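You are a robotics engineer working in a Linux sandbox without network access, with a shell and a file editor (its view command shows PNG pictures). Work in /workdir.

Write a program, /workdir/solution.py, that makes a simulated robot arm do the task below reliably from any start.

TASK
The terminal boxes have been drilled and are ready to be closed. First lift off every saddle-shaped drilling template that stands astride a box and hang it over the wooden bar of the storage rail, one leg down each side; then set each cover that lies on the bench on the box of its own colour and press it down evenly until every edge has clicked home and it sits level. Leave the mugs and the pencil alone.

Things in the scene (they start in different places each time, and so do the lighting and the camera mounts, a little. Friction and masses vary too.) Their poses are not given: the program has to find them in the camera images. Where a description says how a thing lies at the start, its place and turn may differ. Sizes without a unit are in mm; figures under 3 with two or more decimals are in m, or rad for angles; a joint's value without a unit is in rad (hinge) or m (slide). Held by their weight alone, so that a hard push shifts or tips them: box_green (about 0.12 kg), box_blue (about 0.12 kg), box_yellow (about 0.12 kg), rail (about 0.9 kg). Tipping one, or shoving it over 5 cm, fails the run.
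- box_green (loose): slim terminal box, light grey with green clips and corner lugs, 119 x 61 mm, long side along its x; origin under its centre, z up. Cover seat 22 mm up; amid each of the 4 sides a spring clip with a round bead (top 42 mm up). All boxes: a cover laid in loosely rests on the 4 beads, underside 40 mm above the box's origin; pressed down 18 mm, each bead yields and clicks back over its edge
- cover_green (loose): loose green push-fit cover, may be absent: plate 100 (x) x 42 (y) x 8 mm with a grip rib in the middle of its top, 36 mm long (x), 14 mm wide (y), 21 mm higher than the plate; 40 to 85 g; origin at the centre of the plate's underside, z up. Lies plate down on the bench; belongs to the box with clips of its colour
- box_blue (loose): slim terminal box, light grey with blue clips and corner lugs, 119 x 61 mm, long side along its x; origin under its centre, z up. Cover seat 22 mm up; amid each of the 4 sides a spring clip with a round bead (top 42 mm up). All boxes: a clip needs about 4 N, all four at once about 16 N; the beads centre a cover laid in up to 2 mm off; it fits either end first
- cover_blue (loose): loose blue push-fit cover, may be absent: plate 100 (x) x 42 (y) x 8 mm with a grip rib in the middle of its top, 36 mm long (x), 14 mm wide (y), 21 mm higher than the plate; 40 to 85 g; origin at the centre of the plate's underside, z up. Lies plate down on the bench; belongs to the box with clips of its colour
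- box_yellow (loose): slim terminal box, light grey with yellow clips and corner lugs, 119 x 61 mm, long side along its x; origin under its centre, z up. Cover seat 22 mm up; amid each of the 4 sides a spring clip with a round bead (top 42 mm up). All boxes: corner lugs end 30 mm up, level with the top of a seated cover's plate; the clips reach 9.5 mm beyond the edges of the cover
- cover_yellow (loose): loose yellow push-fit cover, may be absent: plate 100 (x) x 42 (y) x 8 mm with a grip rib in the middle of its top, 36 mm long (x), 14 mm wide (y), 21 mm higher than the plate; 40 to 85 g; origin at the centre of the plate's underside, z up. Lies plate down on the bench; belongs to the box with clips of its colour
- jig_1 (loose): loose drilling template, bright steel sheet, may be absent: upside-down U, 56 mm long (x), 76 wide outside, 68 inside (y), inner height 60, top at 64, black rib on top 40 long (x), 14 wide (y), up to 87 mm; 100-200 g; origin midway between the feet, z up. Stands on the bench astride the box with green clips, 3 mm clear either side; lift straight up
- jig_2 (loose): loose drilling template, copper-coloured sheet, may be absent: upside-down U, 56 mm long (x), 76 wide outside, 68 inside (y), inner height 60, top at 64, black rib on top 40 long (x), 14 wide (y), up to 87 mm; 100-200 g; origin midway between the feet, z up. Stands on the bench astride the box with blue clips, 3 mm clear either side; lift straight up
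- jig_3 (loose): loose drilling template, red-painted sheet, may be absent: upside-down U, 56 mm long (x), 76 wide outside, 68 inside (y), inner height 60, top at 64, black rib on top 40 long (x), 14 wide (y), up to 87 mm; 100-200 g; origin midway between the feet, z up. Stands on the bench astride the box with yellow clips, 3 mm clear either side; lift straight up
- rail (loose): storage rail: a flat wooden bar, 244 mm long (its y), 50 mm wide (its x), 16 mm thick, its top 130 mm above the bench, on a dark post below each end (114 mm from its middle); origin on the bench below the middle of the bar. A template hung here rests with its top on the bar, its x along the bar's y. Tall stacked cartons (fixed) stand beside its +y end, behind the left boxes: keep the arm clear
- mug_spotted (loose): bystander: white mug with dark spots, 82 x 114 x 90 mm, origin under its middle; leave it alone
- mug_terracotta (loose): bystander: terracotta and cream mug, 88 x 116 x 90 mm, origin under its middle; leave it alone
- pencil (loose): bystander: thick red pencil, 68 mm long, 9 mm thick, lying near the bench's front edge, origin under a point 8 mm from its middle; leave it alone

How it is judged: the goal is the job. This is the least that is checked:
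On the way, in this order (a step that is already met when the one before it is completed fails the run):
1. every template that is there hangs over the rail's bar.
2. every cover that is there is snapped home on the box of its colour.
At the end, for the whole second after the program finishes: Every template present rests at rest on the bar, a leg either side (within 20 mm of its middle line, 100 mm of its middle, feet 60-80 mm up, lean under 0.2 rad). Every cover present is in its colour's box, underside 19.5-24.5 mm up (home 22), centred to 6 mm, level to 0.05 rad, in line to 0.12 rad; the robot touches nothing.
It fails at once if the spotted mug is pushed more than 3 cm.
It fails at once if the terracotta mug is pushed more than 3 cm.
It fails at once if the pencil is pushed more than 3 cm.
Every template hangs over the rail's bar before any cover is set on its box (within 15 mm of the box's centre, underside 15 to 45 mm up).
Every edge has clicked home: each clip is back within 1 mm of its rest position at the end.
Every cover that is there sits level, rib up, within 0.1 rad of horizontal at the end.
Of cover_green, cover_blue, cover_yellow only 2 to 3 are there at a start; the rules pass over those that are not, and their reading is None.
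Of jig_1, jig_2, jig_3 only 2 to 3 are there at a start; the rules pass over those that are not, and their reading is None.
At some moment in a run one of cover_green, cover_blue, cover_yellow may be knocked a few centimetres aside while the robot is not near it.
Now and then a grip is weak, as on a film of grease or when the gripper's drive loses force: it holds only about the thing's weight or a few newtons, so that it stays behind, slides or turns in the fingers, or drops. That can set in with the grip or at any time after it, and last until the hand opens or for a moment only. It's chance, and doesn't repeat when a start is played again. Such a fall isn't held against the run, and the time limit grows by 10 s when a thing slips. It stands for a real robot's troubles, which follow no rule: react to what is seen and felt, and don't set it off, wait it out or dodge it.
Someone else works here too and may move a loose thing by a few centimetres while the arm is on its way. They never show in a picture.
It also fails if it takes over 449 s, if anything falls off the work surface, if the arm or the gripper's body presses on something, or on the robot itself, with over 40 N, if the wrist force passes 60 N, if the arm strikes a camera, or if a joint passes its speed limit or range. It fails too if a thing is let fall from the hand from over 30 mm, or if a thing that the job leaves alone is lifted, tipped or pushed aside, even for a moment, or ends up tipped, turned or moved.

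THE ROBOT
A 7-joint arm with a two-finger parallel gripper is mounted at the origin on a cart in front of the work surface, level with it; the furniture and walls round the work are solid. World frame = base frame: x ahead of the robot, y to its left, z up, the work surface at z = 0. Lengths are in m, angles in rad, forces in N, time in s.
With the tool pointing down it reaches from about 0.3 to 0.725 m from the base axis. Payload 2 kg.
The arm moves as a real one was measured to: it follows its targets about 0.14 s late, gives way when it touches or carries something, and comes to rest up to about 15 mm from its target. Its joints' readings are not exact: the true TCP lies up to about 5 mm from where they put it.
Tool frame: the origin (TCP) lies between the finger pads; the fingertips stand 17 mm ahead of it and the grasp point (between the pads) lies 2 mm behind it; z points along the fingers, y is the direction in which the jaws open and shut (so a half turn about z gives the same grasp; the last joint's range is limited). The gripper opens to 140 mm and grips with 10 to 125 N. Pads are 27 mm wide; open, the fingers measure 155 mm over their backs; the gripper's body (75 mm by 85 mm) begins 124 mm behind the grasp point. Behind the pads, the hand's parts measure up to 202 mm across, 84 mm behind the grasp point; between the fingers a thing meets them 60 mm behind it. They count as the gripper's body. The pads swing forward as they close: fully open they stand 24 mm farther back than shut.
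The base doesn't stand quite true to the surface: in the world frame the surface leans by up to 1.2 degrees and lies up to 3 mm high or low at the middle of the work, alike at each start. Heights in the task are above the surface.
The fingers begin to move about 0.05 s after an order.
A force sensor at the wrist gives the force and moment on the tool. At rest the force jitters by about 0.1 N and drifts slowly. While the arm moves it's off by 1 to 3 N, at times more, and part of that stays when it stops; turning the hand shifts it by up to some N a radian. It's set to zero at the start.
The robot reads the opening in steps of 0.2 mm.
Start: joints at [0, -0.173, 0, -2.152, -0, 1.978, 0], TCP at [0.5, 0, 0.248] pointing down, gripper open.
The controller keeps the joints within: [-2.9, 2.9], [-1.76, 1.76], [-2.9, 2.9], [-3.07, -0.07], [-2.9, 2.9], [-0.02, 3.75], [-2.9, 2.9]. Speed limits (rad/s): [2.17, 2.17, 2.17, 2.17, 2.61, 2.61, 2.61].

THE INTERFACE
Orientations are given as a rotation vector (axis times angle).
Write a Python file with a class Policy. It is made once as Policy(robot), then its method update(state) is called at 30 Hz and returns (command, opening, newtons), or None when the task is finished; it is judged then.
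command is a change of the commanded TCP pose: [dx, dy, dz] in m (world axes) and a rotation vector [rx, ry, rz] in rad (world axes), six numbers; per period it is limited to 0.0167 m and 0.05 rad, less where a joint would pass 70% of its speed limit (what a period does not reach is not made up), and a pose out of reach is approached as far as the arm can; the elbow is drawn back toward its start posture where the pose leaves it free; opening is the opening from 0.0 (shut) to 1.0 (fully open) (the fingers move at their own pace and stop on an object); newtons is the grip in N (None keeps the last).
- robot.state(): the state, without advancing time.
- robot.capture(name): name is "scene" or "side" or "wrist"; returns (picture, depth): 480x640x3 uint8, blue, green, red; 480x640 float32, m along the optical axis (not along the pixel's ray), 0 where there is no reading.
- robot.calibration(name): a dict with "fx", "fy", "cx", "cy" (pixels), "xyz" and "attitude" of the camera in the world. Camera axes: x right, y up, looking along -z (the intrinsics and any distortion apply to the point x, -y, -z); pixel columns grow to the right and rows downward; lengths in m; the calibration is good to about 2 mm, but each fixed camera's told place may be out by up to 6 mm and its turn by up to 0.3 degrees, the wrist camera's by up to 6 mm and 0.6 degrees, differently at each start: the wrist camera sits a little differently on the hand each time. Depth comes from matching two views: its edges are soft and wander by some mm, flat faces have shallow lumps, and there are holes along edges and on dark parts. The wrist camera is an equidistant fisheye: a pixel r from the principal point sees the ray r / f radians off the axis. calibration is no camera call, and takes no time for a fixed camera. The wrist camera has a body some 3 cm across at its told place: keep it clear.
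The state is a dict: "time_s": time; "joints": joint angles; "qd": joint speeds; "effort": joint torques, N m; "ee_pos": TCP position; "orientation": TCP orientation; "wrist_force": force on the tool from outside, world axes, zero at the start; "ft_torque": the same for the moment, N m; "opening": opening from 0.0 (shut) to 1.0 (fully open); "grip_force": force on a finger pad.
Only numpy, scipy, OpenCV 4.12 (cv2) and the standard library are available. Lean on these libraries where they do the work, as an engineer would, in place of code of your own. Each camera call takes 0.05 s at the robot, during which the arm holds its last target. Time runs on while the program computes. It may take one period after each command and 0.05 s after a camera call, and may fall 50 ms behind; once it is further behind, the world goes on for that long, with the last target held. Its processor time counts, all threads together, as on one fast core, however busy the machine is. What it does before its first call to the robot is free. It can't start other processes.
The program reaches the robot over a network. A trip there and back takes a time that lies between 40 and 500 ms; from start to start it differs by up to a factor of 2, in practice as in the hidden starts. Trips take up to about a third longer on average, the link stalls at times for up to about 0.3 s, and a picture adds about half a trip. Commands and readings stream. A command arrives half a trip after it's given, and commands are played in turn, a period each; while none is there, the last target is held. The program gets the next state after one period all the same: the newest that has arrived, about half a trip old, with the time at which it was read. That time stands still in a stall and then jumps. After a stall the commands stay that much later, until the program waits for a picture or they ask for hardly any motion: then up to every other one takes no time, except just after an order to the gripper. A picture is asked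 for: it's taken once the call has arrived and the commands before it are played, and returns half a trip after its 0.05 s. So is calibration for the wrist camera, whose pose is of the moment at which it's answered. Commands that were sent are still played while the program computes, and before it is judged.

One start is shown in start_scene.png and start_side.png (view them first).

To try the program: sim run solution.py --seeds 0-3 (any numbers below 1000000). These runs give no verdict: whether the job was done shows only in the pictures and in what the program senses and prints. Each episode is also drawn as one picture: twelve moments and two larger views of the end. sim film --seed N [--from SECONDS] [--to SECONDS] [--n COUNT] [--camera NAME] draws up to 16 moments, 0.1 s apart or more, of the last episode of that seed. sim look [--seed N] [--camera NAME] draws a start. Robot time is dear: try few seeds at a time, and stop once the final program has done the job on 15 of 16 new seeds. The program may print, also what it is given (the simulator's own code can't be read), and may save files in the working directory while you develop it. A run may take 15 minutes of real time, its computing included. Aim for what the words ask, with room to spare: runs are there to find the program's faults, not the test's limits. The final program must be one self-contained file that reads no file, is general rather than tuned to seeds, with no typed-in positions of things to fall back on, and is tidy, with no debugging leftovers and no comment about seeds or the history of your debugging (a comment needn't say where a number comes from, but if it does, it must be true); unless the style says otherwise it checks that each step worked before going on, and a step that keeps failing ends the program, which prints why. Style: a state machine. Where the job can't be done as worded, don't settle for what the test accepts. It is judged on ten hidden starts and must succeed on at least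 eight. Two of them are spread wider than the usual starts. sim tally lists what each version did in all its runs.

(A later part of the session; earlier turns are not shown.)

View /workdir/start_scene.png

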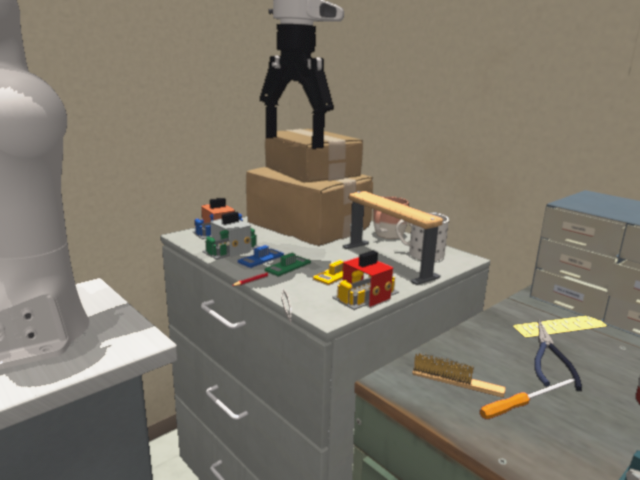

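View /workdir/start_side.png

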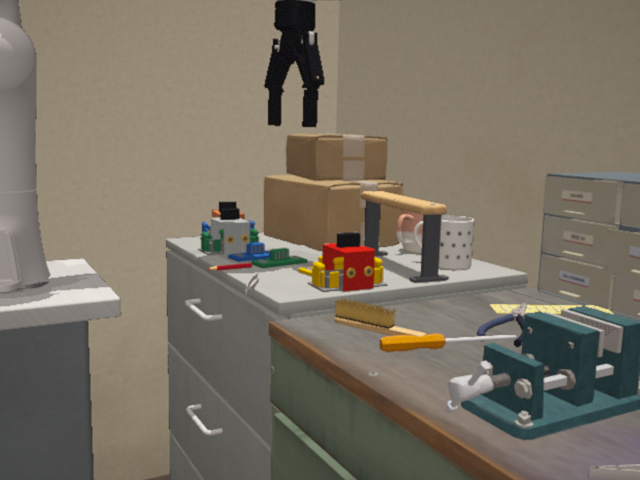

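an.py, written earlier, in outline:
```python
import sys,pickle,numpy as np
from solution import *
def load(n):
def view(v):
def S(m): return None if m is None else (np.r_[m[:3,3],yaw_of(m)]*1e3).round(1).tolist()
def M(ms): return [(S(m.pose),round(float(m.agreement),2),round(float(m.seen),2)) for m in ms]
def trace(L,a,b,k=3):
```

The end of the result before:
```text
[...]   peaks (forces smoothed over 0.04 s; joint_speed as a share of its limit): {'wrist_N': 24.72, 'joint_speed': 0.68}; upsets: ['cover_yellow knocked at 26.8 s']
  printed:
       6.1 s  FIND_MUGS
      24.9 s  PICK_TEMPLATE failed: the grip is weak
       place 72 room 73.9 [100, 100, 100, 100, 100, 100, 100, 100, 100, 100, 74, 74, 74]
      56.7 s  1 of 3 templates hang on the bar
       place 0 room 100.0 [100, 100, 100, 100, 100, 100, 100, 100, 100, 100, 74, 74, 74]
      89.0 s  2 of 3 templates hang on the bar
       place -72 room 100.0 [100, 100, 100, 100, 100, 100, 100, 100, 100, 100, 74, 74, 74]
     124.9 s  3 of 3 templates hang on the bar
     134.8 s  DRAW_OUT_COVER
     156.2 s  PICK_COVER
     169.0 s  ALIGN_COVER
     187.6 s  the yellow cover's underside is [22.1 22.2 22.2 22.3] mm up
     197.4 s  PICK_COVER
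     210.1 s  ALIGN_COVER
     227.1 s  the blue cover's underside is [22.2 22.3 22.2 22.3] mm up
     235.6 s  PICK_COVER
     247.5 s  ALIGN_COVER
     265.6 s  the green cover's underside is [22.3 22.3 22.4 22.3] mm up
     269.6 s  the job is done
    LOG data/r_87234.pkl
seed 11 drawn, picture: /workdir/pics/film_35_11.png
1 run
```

```bash
cd /workdir && python3 an.py 531546 t 149 156 4 | cut -c1-190; python3 an.py 531546 s 146 178; sim film --seed 16 --from 150 --to 184 --n 12 --camera wrist
```

View /workdir/pics/a.png

```text
149.02 p [431.2 271.3  90.7] err [ 0.1  0.0 -5.2  0.7  1.8 -0.1] bias [-5.9  4.0  2.7 10.0  0.0 -1.5] F [0.0 0.2 0.4] gap 0.0 0
149.16 p [431.2 271.4  89.0] err [ 0.0 -0.0 -4.9  0.7  1.6 -0.1] bias [-5.9  4.0  2.7 10.0  0.1 -1.5] F [-0.9 -0.1  3.2] gap 0.0 2
149.30 p [431.3 271.4  89.0] err [-0.0 -0.0 -6.3  0.5  1.7 -0.1] bias [-5.9  4.0  2.7 10.1  0.2 -1.5] F [-1.0 -0.2  3.4] gap 0.0 2
149.43 p [431.3 271.4  89.0] err [-0.0  0.0 -7.8  0.4  1.6 -0.0] bias [-5.9  4.0  2.7 10.1  0.3 -1.5] F [-1.1 -0.2  3.5] gap 0.0 2
149.56 p [431.3 271.4  88.9] err [-0.0  0.0 -9.2  0.2  1.8 -0.1] bias [-5.9  4.0  2.7 10.1  0.4 -1.6] F [-1.3 -0.5  4.7] gap 0.0 2
149.69 p [431.4 271.4  88.9] err [ -0.1   0.0 -10.6  -0.0   1.9  -0.0] bias [-5.9  4.0  2.7 10.1  0.5 -1.6] F [-1.5 -0.7  5.9] gap 0.0 3
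149.83 p [431.3 271.4  88.8] err [ -0.1   0.0 -12.0  -0.3   2.0  -0.0] bias [-5.9  4.0  2.7 10.1  0.6 -1.6] F [-1.7 -1.0  7.0] gap 0.0 3
149.97 p [431.4 271.4  88.7] err [ -0.1   0.0 -13.4  -0.5   2.1  -0.0] bias [-5.9  3.9  2.7 10.1  0.8 -1.6] F [-2.2 -1.4  7.9] gap 0.0 4
150.10 p [431.4 271.4  88.7] err [ -0.1   0.0 -14.9  -0.7   2.4  -0.0] bias [-6.0  3.9  2.7 10.0  0.9 -1.6] F [-2.5 -1.5  9.0] gap 0.0 4
150.22 p [431.5 271.5  88.6] err [ -0.2   0.0 -16.2  -1.0   2.7   0.0] bias [-6.0  3.9  2.7 10.0  1.1 -1.6] F [-2.7 -1.3  9.8] gap 0.0 5
150.36 p [431.6 271.6  88.4] err [ -0.3  -0.1 -17.5  -1.6   3.5   0.1] bias [-6.0  3.9  2.7  9.9  1.3 -1.6] F [-2.9 -1.5 10.6] gap 0.0 5
150.50 p [431.8 271.7  88.2] err [ -0.5  -0.2 -18.8  -2.3   4.7   0.1] bias [-6.1  3.9  2.7  9.8  1.5 -1.6] F [-3.0 -1.7 11.4] gap 0.0 5
150.62 p [431.9 271.8  88.0] err [ -0.6  -0.3 -20.1  -2.9   5.6   0.1] bias [-6.2  3.8  2.7  9.6  1.8 -1.5] F [-3.0 -1.8 12.0] gap 0.0 6
150.76 p [432.0 272.0  87.7] err [ -0.7  -0.5 -21.2  -3.8   6.8   0.2] bias [-6.3  3.8  2.7  9.4  2.2 -1.5] F [-2.7 -1.8 11.6] gap 0.0 6
150.90 p [431.8 272.2  86.6] err [ -0.5  -0.7 -21.5  -5.1   7.8   0.3] bias [-6.4  3.6  2.7  9.1  2.7 -1.5] F [-2.2 -0.4  7.6] gap 0.0 3
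151.03 p [431.1 272.4  81.3] err [  0.2  -0.8 -17.8  -5.4   6.8  -0.0] bias [-6.4  3.5  2.7  8.8  3.1 -1.5] F [-5.2 -3.6 18.8] gap 0.0 9
151.17 p [431.3 272.4  81.6] err [ -0.0  -0.8 -19.5  -5.8   7.3   0.2] bias [-6.4  3.4  2.7  8.5  3.5 -1.5] F [-3.4 -2.0 13.2] gap 0.0 7
151.28 p [431.3 272.4  81.7] err [ -0.0  -0.8 -21.0  -5.9   7.4   0.2] bias [-6.4  3.2  2.7  8.1  3.9 -1.4] F [-3.5 -2.1 13.1] gap 0.0 7
151.43 p [431.3 272.4  81.6] err [ -0.0  -0.8 -22.4  -5.8   7.4   0.2] bias [-6.4  3.1  2.7  7.8  4.4 -1.4] F [-3.5 -1.9 13.1] gap 0.0 7
151.57 p [431.3 272.4  81.6] err [ -0.0  -0.8 -23.9  -5.9   7.4   0.2] bias [-6.4  2.9  2.7  7.4  4.8 -1.3] F [-3.6 -2.1 13.2] gap 0.0 7
151.70 p [431.3 272.4  81.6] err [ -0.0  -0.7 -25.4  -5.9   7.5   0.2] bias [-6.4  2.8  2.7  7.1  5.3 -1.3] F [-3.8 -2.1 13.9] gap 0.0 7
151.83 p [431.3 272.4  81.6] err [ -0.0  -0.7 -26.8  -6.0   7.6  -0.2] bias [-6.4  2.7  2.7  6.7  5.7 -1.3] F [-4.1 -2.3 14.9] gap 0.0 8
151.96 p [431.4 272.4  81.5] err [ -0.1  -0.7 -28.3  -6.1   7.8  -0.1] bias [-6.4  2.5  2.7  6.4  6.2 -1.3] F [-4.3 -2.4 15.9] gap 0.0 8
152.10 p [431.4 272.4  81.5] err [ -0.1  -0.7 -29.7  -6.2   8.0  -0.1] bias [-6.4  2.4  2.7  6.0  6.6 -1.4] F [-4.5 -2.6 16.9] gap 0.0 9
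152.23 p [431.4 272.4  81.4] err [ -0.1  -0.7 -31.1  -6.2   8.1  -0.2] bias [-6.5  2.3  2.7  5.6  7.1 -1.4] F [-4.8 -2.7 18.0] gap 0.0 9
152.36 p [431.4 272.4  81.4] err [ -0.1  -0.6 -32.5  -6.3   8.2  -0.2] bias [-6.5  2.2  2.7  5.3  7.6 -1.4] F [-5.0 -2.8 18.8] gap 0.0 10
152.48 p [431.4 272.4  81.4] err [ -0.1  -0.6 -33.9  -6.4   8.3  -0.3] bias [-6.5  2.0  2.7  4.9  8.1 -1.5] F [-5.3 -3.1 19.7] gap 0.0 10
152.62 p [431.4 272.4  81.3] err [ -0.1  -0.6 -35.3  -6.4   8.4  -0.2] bias [-6.5  1.9  2.7  4.5  8.6 -1.5] F [-5.5 -3.2 20.7] gap 0.0 10
152.76 p [431.5 272.4  81.3] err [ -0.2  -0.6 -36.8  -6.5   8.6  -0.2] bias [-6.6  1.8  2.7  4.1  9.1 -1.6] F [-5.8 -3.3 21.7] gap 0.0 11
152.88 p [431.5 272.5  81.3] err [ -0.2  -0.6 -38.2  -6.6   8.7  -0.3] bias [-6.6  1.7  2.7  3.7  9.6 -1.6] F [-6.1 -3.5 22.5] gap 0.0 11
153.03 p [431.5 272.4  81.2] err [ -0.2  -0.6 -39.7  -6.7   8.9  -0.2] bias [-6.6  1.6  2.7  3.3 10.1 -1.6] F [-6.4 -3.5 23.7] gap 0.0 12
153.15 p [431.5 272.5  81.2] err [ -0.2  -0.6 -41.1  -6.8   9.0  -0.3] bias [-6.6  1.5  2.7  2.9 10.7 -1.7] F [-6.6 -3.7 24.3] gap 0.0 12
153.30 p [431.5 272.5  81.1] err [ -0.2  -0.5 -42.5  -6.8   9.1  -0.3] bias [-6.7  1.4  2.7  2.5 11.2 -1.7] F [-6.8 -3.8 25.4] gap 0.0 13
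153.43 p [431.5 272.5  81.1] err [ -0.2  -0.5 -43.9  -7.0   9.4  -0.3] bias [-6.7  1.3  2.7  2.1 11.8 -1.8] F [-7.1 -3.9 26.4] gap 0.0 13
153.57 p [431.6 272.5  81.0] err [ -0.3  -0.6 -45.3  -7.1   9.6  -0.2] bias [-6.8  1.2  2.7  1.7 12.3 -1.8] F [-7.3 -3.9 27.2] gap 0.0 14
153.70 p [431.7 272.5  81.0] err [ -0.4  -0.6 -46.8  -7.4  10.0  -0.1] bias [-6.8  1.1  2.7  1.3 12.9 -1.8] F [-7.3 -4.1 27.9] gap 0.0 14
153.83 p [431.9 272.5  81.0] err [ -0.6  -0.5 -48.2  -7.6  10.4  -0.0] bias [-6.9  1.0  2.7  0.8 13.5 -1.8] F [-7.6 -4.4 29.1] gap 0.0 15
153.97 p [432.1 272.6  80.9] err [ -0.8  -0.6 -49.7  -7.8  10.8   0.2] bias [-7.0  0.9  2.7  0.4 14.2 -1.8] F [-7.4 -4.6 29.8] gap 0.0 15
154.10 p [432.2 272.6  80.9] err [ -0.9  -0.6 -51.1  -8.0  11.0   0.2] bias [-7.2  0.7  2.7 -0.1 14.8 -1.8] F [-8.0 -4.8 30.8] gap 0.0 16
154.22 p [432.3 272.7  80.9] err [ -1.1  -0.6 -52.5  -8.2  11.4   0.3] bias [-7.3  0.6  2.7 -0.6 15.5 -1.8] F [-8.2 -4.8 31.6] gap 0.0 16
154.37 p [432.5 272.7  80.8] err [ -1.2  -0.7 -52.8  -8.5  11.9   0.3] bias [-7.4  0.6  2.7 -0.7 15.6 -1.7] F [-8.4 -5.1 32.7] gap 0.0 16
154.49 p [432.6 272.8  80.8] err [ -1.3  -0.7 -52.8  -8.6  12.0   0.4] bias [-7.4  0.6  2.7 -0.7 15.6 -1.7] F [-8.4 -5.3 33.4] gap 0.0 17
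154.63 p [432.7 272.8  80.7] err [ -1.4  -0.7 -52.7  -8.7  12.3   0.5] bias [-7.4  0.6  2.7 -0.7 15.6 -1.7] F [-8.7 -5.2 33.9] gap 0.0 17
154.77 p [432.7 272.8  80.8] err [-1.4 -0.7 -0.0 -8.7 12.3  0.4] bias [ -7.3   0.8 -47.4  -0.2  14.8  -1.7] F [-8.7 -5.2 33.9] gap 0.0 17
154.89 p [432.7 272.8  80.7] err [-1.4 -0.7  0.0 -8.7 12.3  0.5] bias [ -7.1   1.5 -36.9   1.9  11.4  -1.7] F [-8.7 -5.2 33.9] gap 0.0 17
155.03 p [432.7 272.8  80.7] err [-1.4 -0.7  0.0 -8.7 12.2  0.5] bias [ -6.8   2.1 -26.3   4.0   8.0  -1.6] F [-8.7 -5.2 33.9] gap 0.0 17
155.17 p [432.7 272.8  80.9] err [-1.4 -0.7 -0.2 -8.8 12.4  0.4] bias [ -6.5   2.8 -15.8   6.2   4.6  -1.6] F [-7.2 -4.3 29.3] gap 0.0 15
155.29 p [432.7 272.7  81.1] err [-1.4 -0.7 -0.4 -8.7 12.2  0.6] bias [-6.3  3.5 -5.3  8.3  1.2 -1.5] F [-5.7 -3.4 23.3] gap 0.0 12
155.43 p [432.7 272.7  81.4] err [-1.4 -0.6  0.3 -8.2 11.5  0.7] bias [-6.1  3.9  0.0  9.3 -0.6 -1.5] F [-3.5 -2.4 15.7] gap 0.0 8
155.57 p [432.6 272.7  81.9] err [-1.3 -0.8  7.2 -7.4 10.2  0.4] bias [-6.1  3.9  0.0  9.3 -0.6 -1.5] F [-1.9 -1.7  9.5] gap 0.0 5
155.70 p [432.5 272.6  82.4] err [-1.2 -0.8 17.4 -6.4  8.5  0.4] bias [-6.1  3.9  0.0  9.3 -0.6 -1.5] F [ 0.1 -0.2  2.2] gap 0.0 1
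155.82 p [432.4 272.4  82.6] err [-1.1 -0.7 25.9 -5.7  7.4  0.8] bias [-6.2  3.8  0.0  9.2 -0.4 -1.5] F [-0.0 -0.1  1.0] gap 0.0 0
155.97 p [431.3 272.1  84.2] err [-0.0 -0.6 27.1 -2.1  1.2  0.1] bias [-6.1  3.8  0.0  8.9 -0.2 -1.4] F [-0.1 -0.3 -0.3] gap 0.0 0
picture: /workdir/pics/part_4_16.png
```

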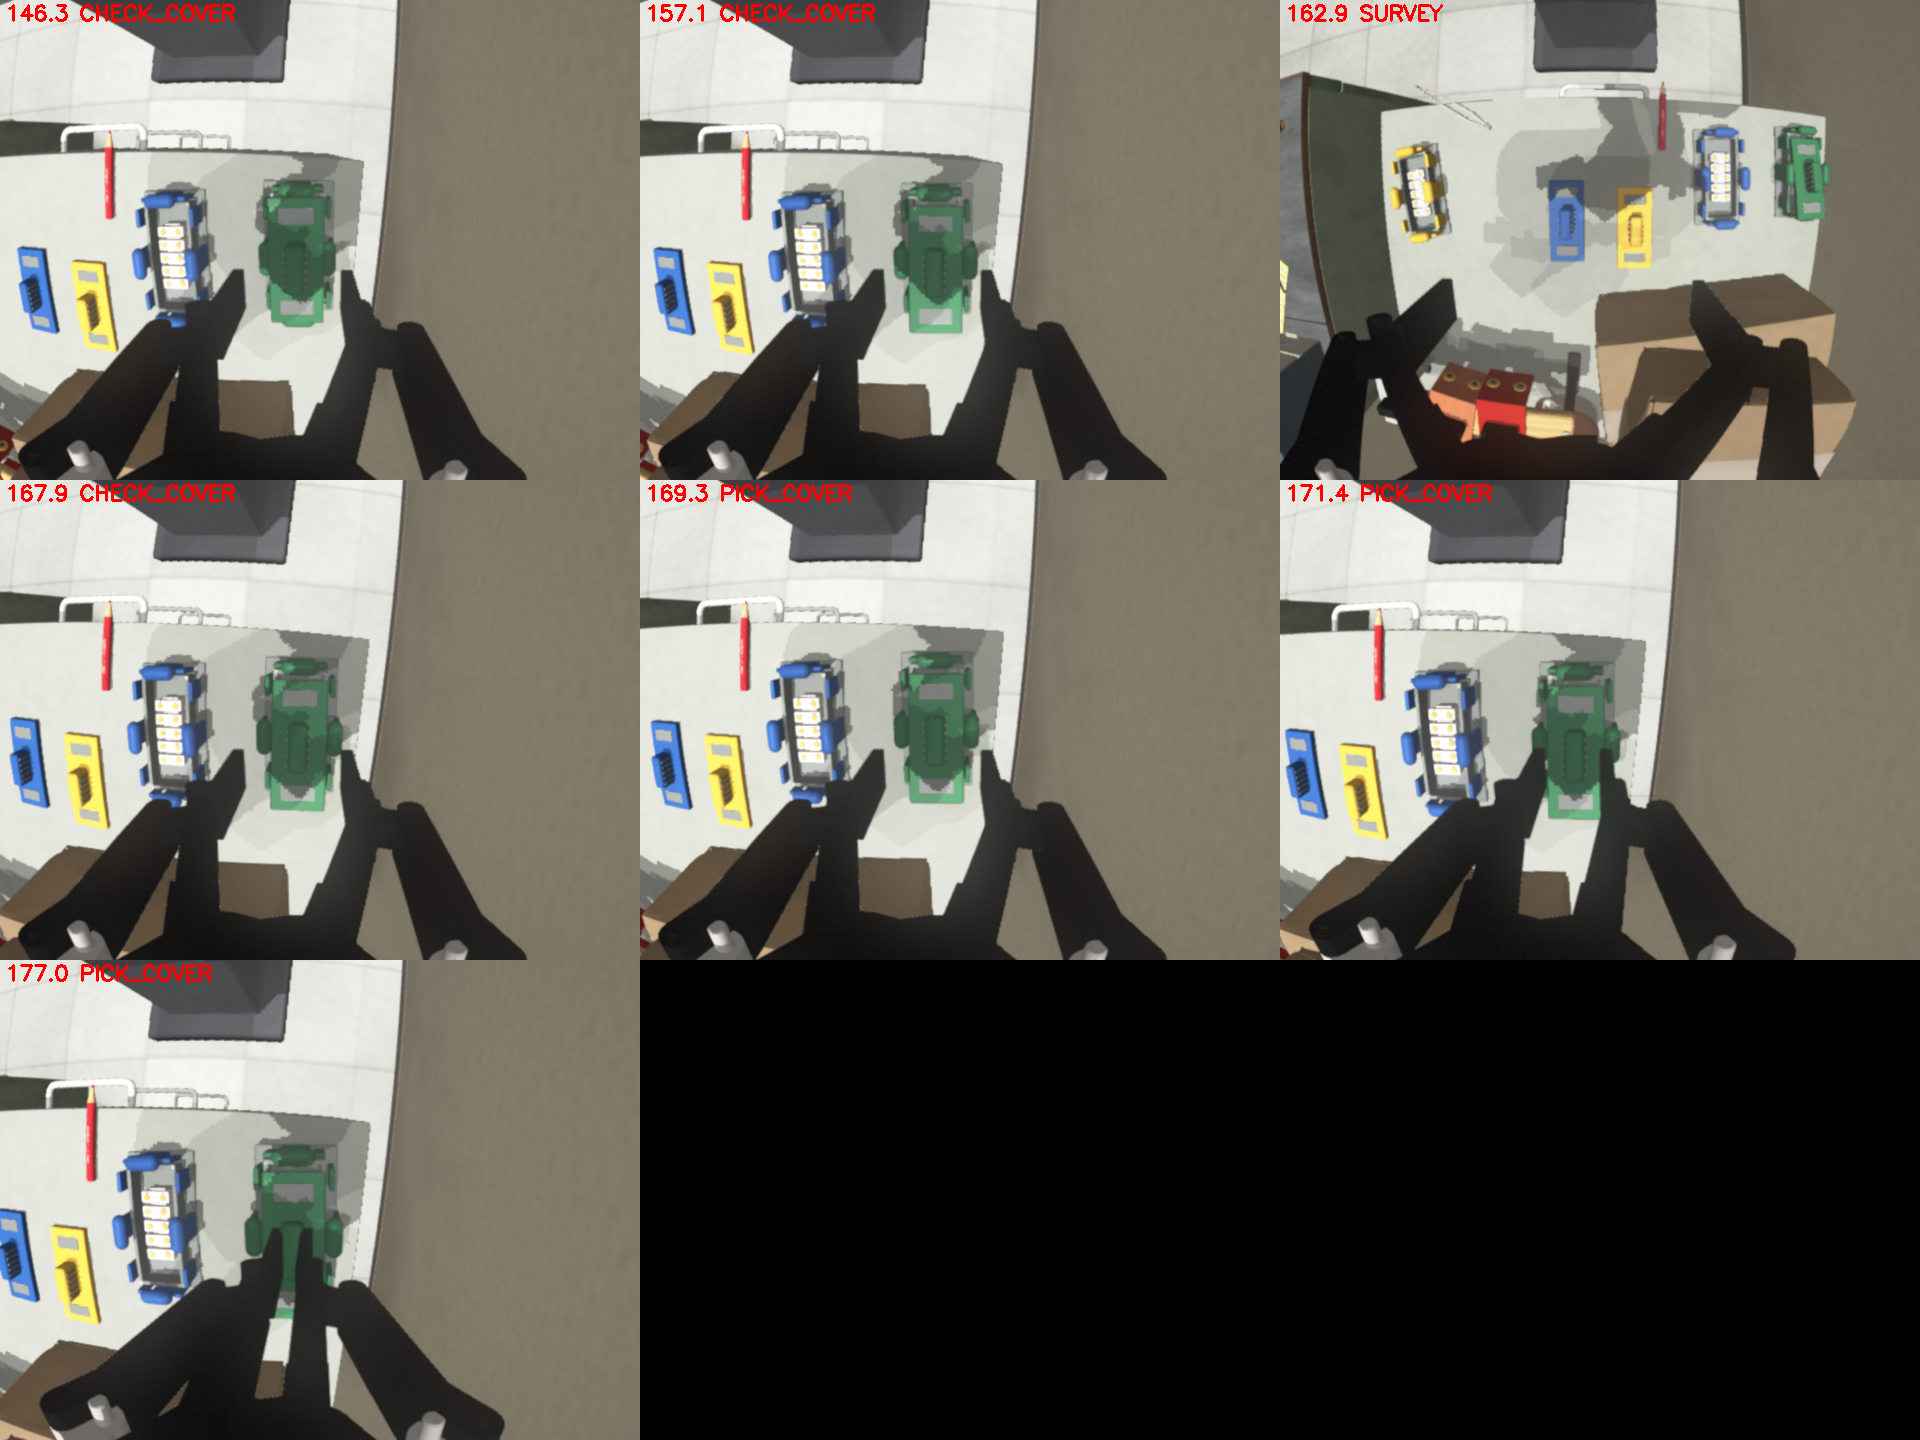

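```bash
cd /workdir && cat > m3.py <<'E'
from an import *
L,V,T=load(531546)
for v in V:
    if 130<v['t']<172:
        w,s=view(v); b0=v['boxes'].get('green')
        if b0 is None: continue
        m=s.search(BOX,colour='green',near=b0)[0]; box=facing(m.pose,0)
        h=s.plate_heights(box)-.008
        print(v['t'],v['last'],'box',S(b0),S(box),round(m.agreement,2),round(m.seen,2),h*1e3)
        if np.isnan(h).any(): continue
        pitch=np.arctan((h[2]+h[3]-h[0]-h[1])/2/.066); roll=np.arctan((h[1]+h[3]-h[0]-h[2])/2/.016)
        for r in (0,roll):
            fr=box@pose((0,0,h.mean()+.008),(r,-pitch,0))@flat(z=-.008)
            sc=Scan(w,s.frame@fr)
            a=sc.search(COVER,colour='green',near=np.eye(4),within=.02)[0]; b=sc.search(COVER[1:],colour='green',near=np.eye(4),within=.02)[0]
            t=sc.trace(cover_outline,a.pose,'green',w.dark)
            print('    ',round(pitch,2),round(r,2),M([a,b]),a[3:],S(t),S(inv(box)@fr@a.pose))
        f=s.find_leaning(COVER,'green',near=box); print('     leaning',None if f is None else S(inv(box)@f))
E
python3 m3.py
```

```text
133.4833 PICK_COVER box [431.5, 272.3, 0.0, 64.1] [407.0, 217.0, 0.0, -1440.7] 0.0 0.0 [nan nan 7.9 nan]
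139.4583 ALIGN_COVER box [431.5, 272.3, 0.0, 64.1] [431.6, 272.1, 0.0, 79.1] 0.77 0.41 [50.1 49.9 50.6  nan]
146.325 CHECK_COVER box [431.6, 272.2, 0.0, 63.6] [431.3, 272.4, 0.0, 69.1] 0.7 0.56 [40.6 40.6 40.6 40.9]
     0.0 0 [([-0.7, 0.3, 0.0, -0.6], 0.84, 0.57), ([0.1, 0.2, 0.0, -0.3], 0.93, 0.91)] (np.float32(0.93178695), np.float32(0.9111913)) [1.2, 0.1, 0.0, -2.9] [-0.7, 0.3, 40.7, -0.6]
     0.0 0.01 [([-0.6, 0.2, 0.0, -1.2], 0.84, 0.57), ([0.1, 0.2, 0.0, -0.8], 0.93, 0.9)] (np.float32(0.9289031), np.float32(0.9036147)) [1.2, 0.1, 0.0, -2.2] [-0.6, 0.3, 40.7, -1.2]
     leaning [-0.2, 0.0, 40.4, -10.7]
157.1083 CHECK_COVER box [431.3, 272.4, 0.0, 69.8] [432.2, 273.4, 0.0, 87.3] 0.17 0.65 [24.3 23.9 38.3 37.8]
     0.21 0 [([5.3, -0.7, 0.0, -0.6], 0.68, 0.59), ([5.4, -0.3, 0.0, -30.2], 0.91, 0.85)] (np.float32(0.8650733), np.float32(0.880332)) [5.8, -0.7, 0.0, -21.1] [6.8, -0.7, 32.3, -0.6]
     0.21 -0.03 [([5.4, -0.9, 0.0, -22.0], 0.72, 0.58), ([5.3, -0.8, 0.0, -1.1], 0.9, 0.88)] (np.float32(0.90637517), np.float32(0.8608638)) [5.7, -0.7, 0.0, -23.5] [6.9, -1.1, 32.4, -19.5]
     leaning None
162.9167 SURVEY box [432.1, 273.4, 0.0, 88.9] [435.2, 270.5, 0.0, 99.0] 0.2 0.52 [24.2 24.1 36.3 38.0]
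     0.19 0 [([6.1, -0.6, 0.0, -24.8], 0.7, 0.54), ([5.2, -1.1, 0.0, -240.8], 0.87, 0.79)] (np.float32(0.70404613), np.float32(0.75849587)) [6.4, -1.4, 0.0, -37.9] [7.5, -0.6, 32.0, -25.2]
     0.19 0.05 [([6.2, -0.2, 0.0, -12.0], 0.7, 0.53), ([5.3, -0.2, 0.0, -203.4], 0.84, 0.77)] (np.float32(0.6700741), np.float32(0.7327448)) [6.2, -2.0, 0.0, -40.4] [7.6, 0.1, 32.0, -17.0]
     leaning [7.1, -0.1, 32.1, -21.2]
167.8833 CHECK_COVER box [435.3, 270.4, 0.0, 96.9] [432.3, 273.4, 0.0, 90.6] 0.17 0.63 [24.1 24.0 38.3 37.7]
     0.21 0 [([5.7, -1.2, 0.0, -27.7], 0.68, 0.58), ([5.2, -0.8, 0.0, -1.4], 0.8, 0.86)] (np.float32(0.84437966), np.float32(0.81624264)) [5.8, -1.0, 0.0, -25.1] [7.2, -1.2, 32.4, -28.3]
     0.21 -0.02 [([5.7, -1.2, 0.0, -30.6], 0.68, 0.58), ([5.3, -1.4, 0.0, -28.3], 0.8, 0.82)] (np.float32(0.8307868), np.float32(0.804726)) [5.7, -1.0, 0.0, -26.4] [7.2, -1.4, 32.4, -29.1]
     leaning [7.3, -1.2, 32.1, -23.4]
169.2667 PICK_COVER box [432.3, 273.5, 0.0, 91.8] [431.9, 273.1, 0.0, 85.4] 0.18 0.65 [24.0 24.0 37.7 37.6]
     0.2 0 [([5.5, -0.7, 0.0, -22.2], 0.67, 0.58), ([5.3, -0.4, 0.0, -38.0], 0.77, 0.79)] (np.float32(0.77675575), np.float32(0.7892627)) [6.2, -0.7, 0.0, -22.2] [7.0, -0.7, 32.1, -22.7]
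     0.2 -0.01 [([5.5, -0.7, 0.0, -22.4], 0.67, 0.58), ([5.2, -0.8, 0.0, -3.4], 0.74, 0.81)] (np.float32(0.7811144), np.float32(0.78529185)) [6.2, -0.6, 0.0, -22.6] [7.0, -0.7, 32.1, -22.2]
     leaning [7.1, -0.6, 32.1, -18.2]
171.375 PICK_COVER box [432.3, 273.5, 0.0, 91.8] [432.2, 274.4, 0.0, 104.8] 0.15 0.52 [24.6 24.1 38.3 37.9]
     0.2 0 [([5.3, -1.8, 0.0, -23.7], 0.77, 0.54), ([5.3, -1.5, 0.0, -36.8], 0.89, 0.84)] (np.float32(0.8594802), np.float32(0.8493356)) [5.6, -1.9, 0.0, -38.7] [6.8, -1.8, 32.5, -24.2]
     0.2 -0.03 [([5.2, -2.0, 0.0, -29.0], 0.77, 0.54), ([5.4, -2.2, 0.0, -40.5], 0.88, 0.85)] (np.float32(0.8810301), np.float32(0.84628224)) [5.6, -1.9, 0.0, -40.3] [6.7, -2.2, 32.5, -26.7]
     leaning [6.8, -1.6, 32.4, -13.2]
```

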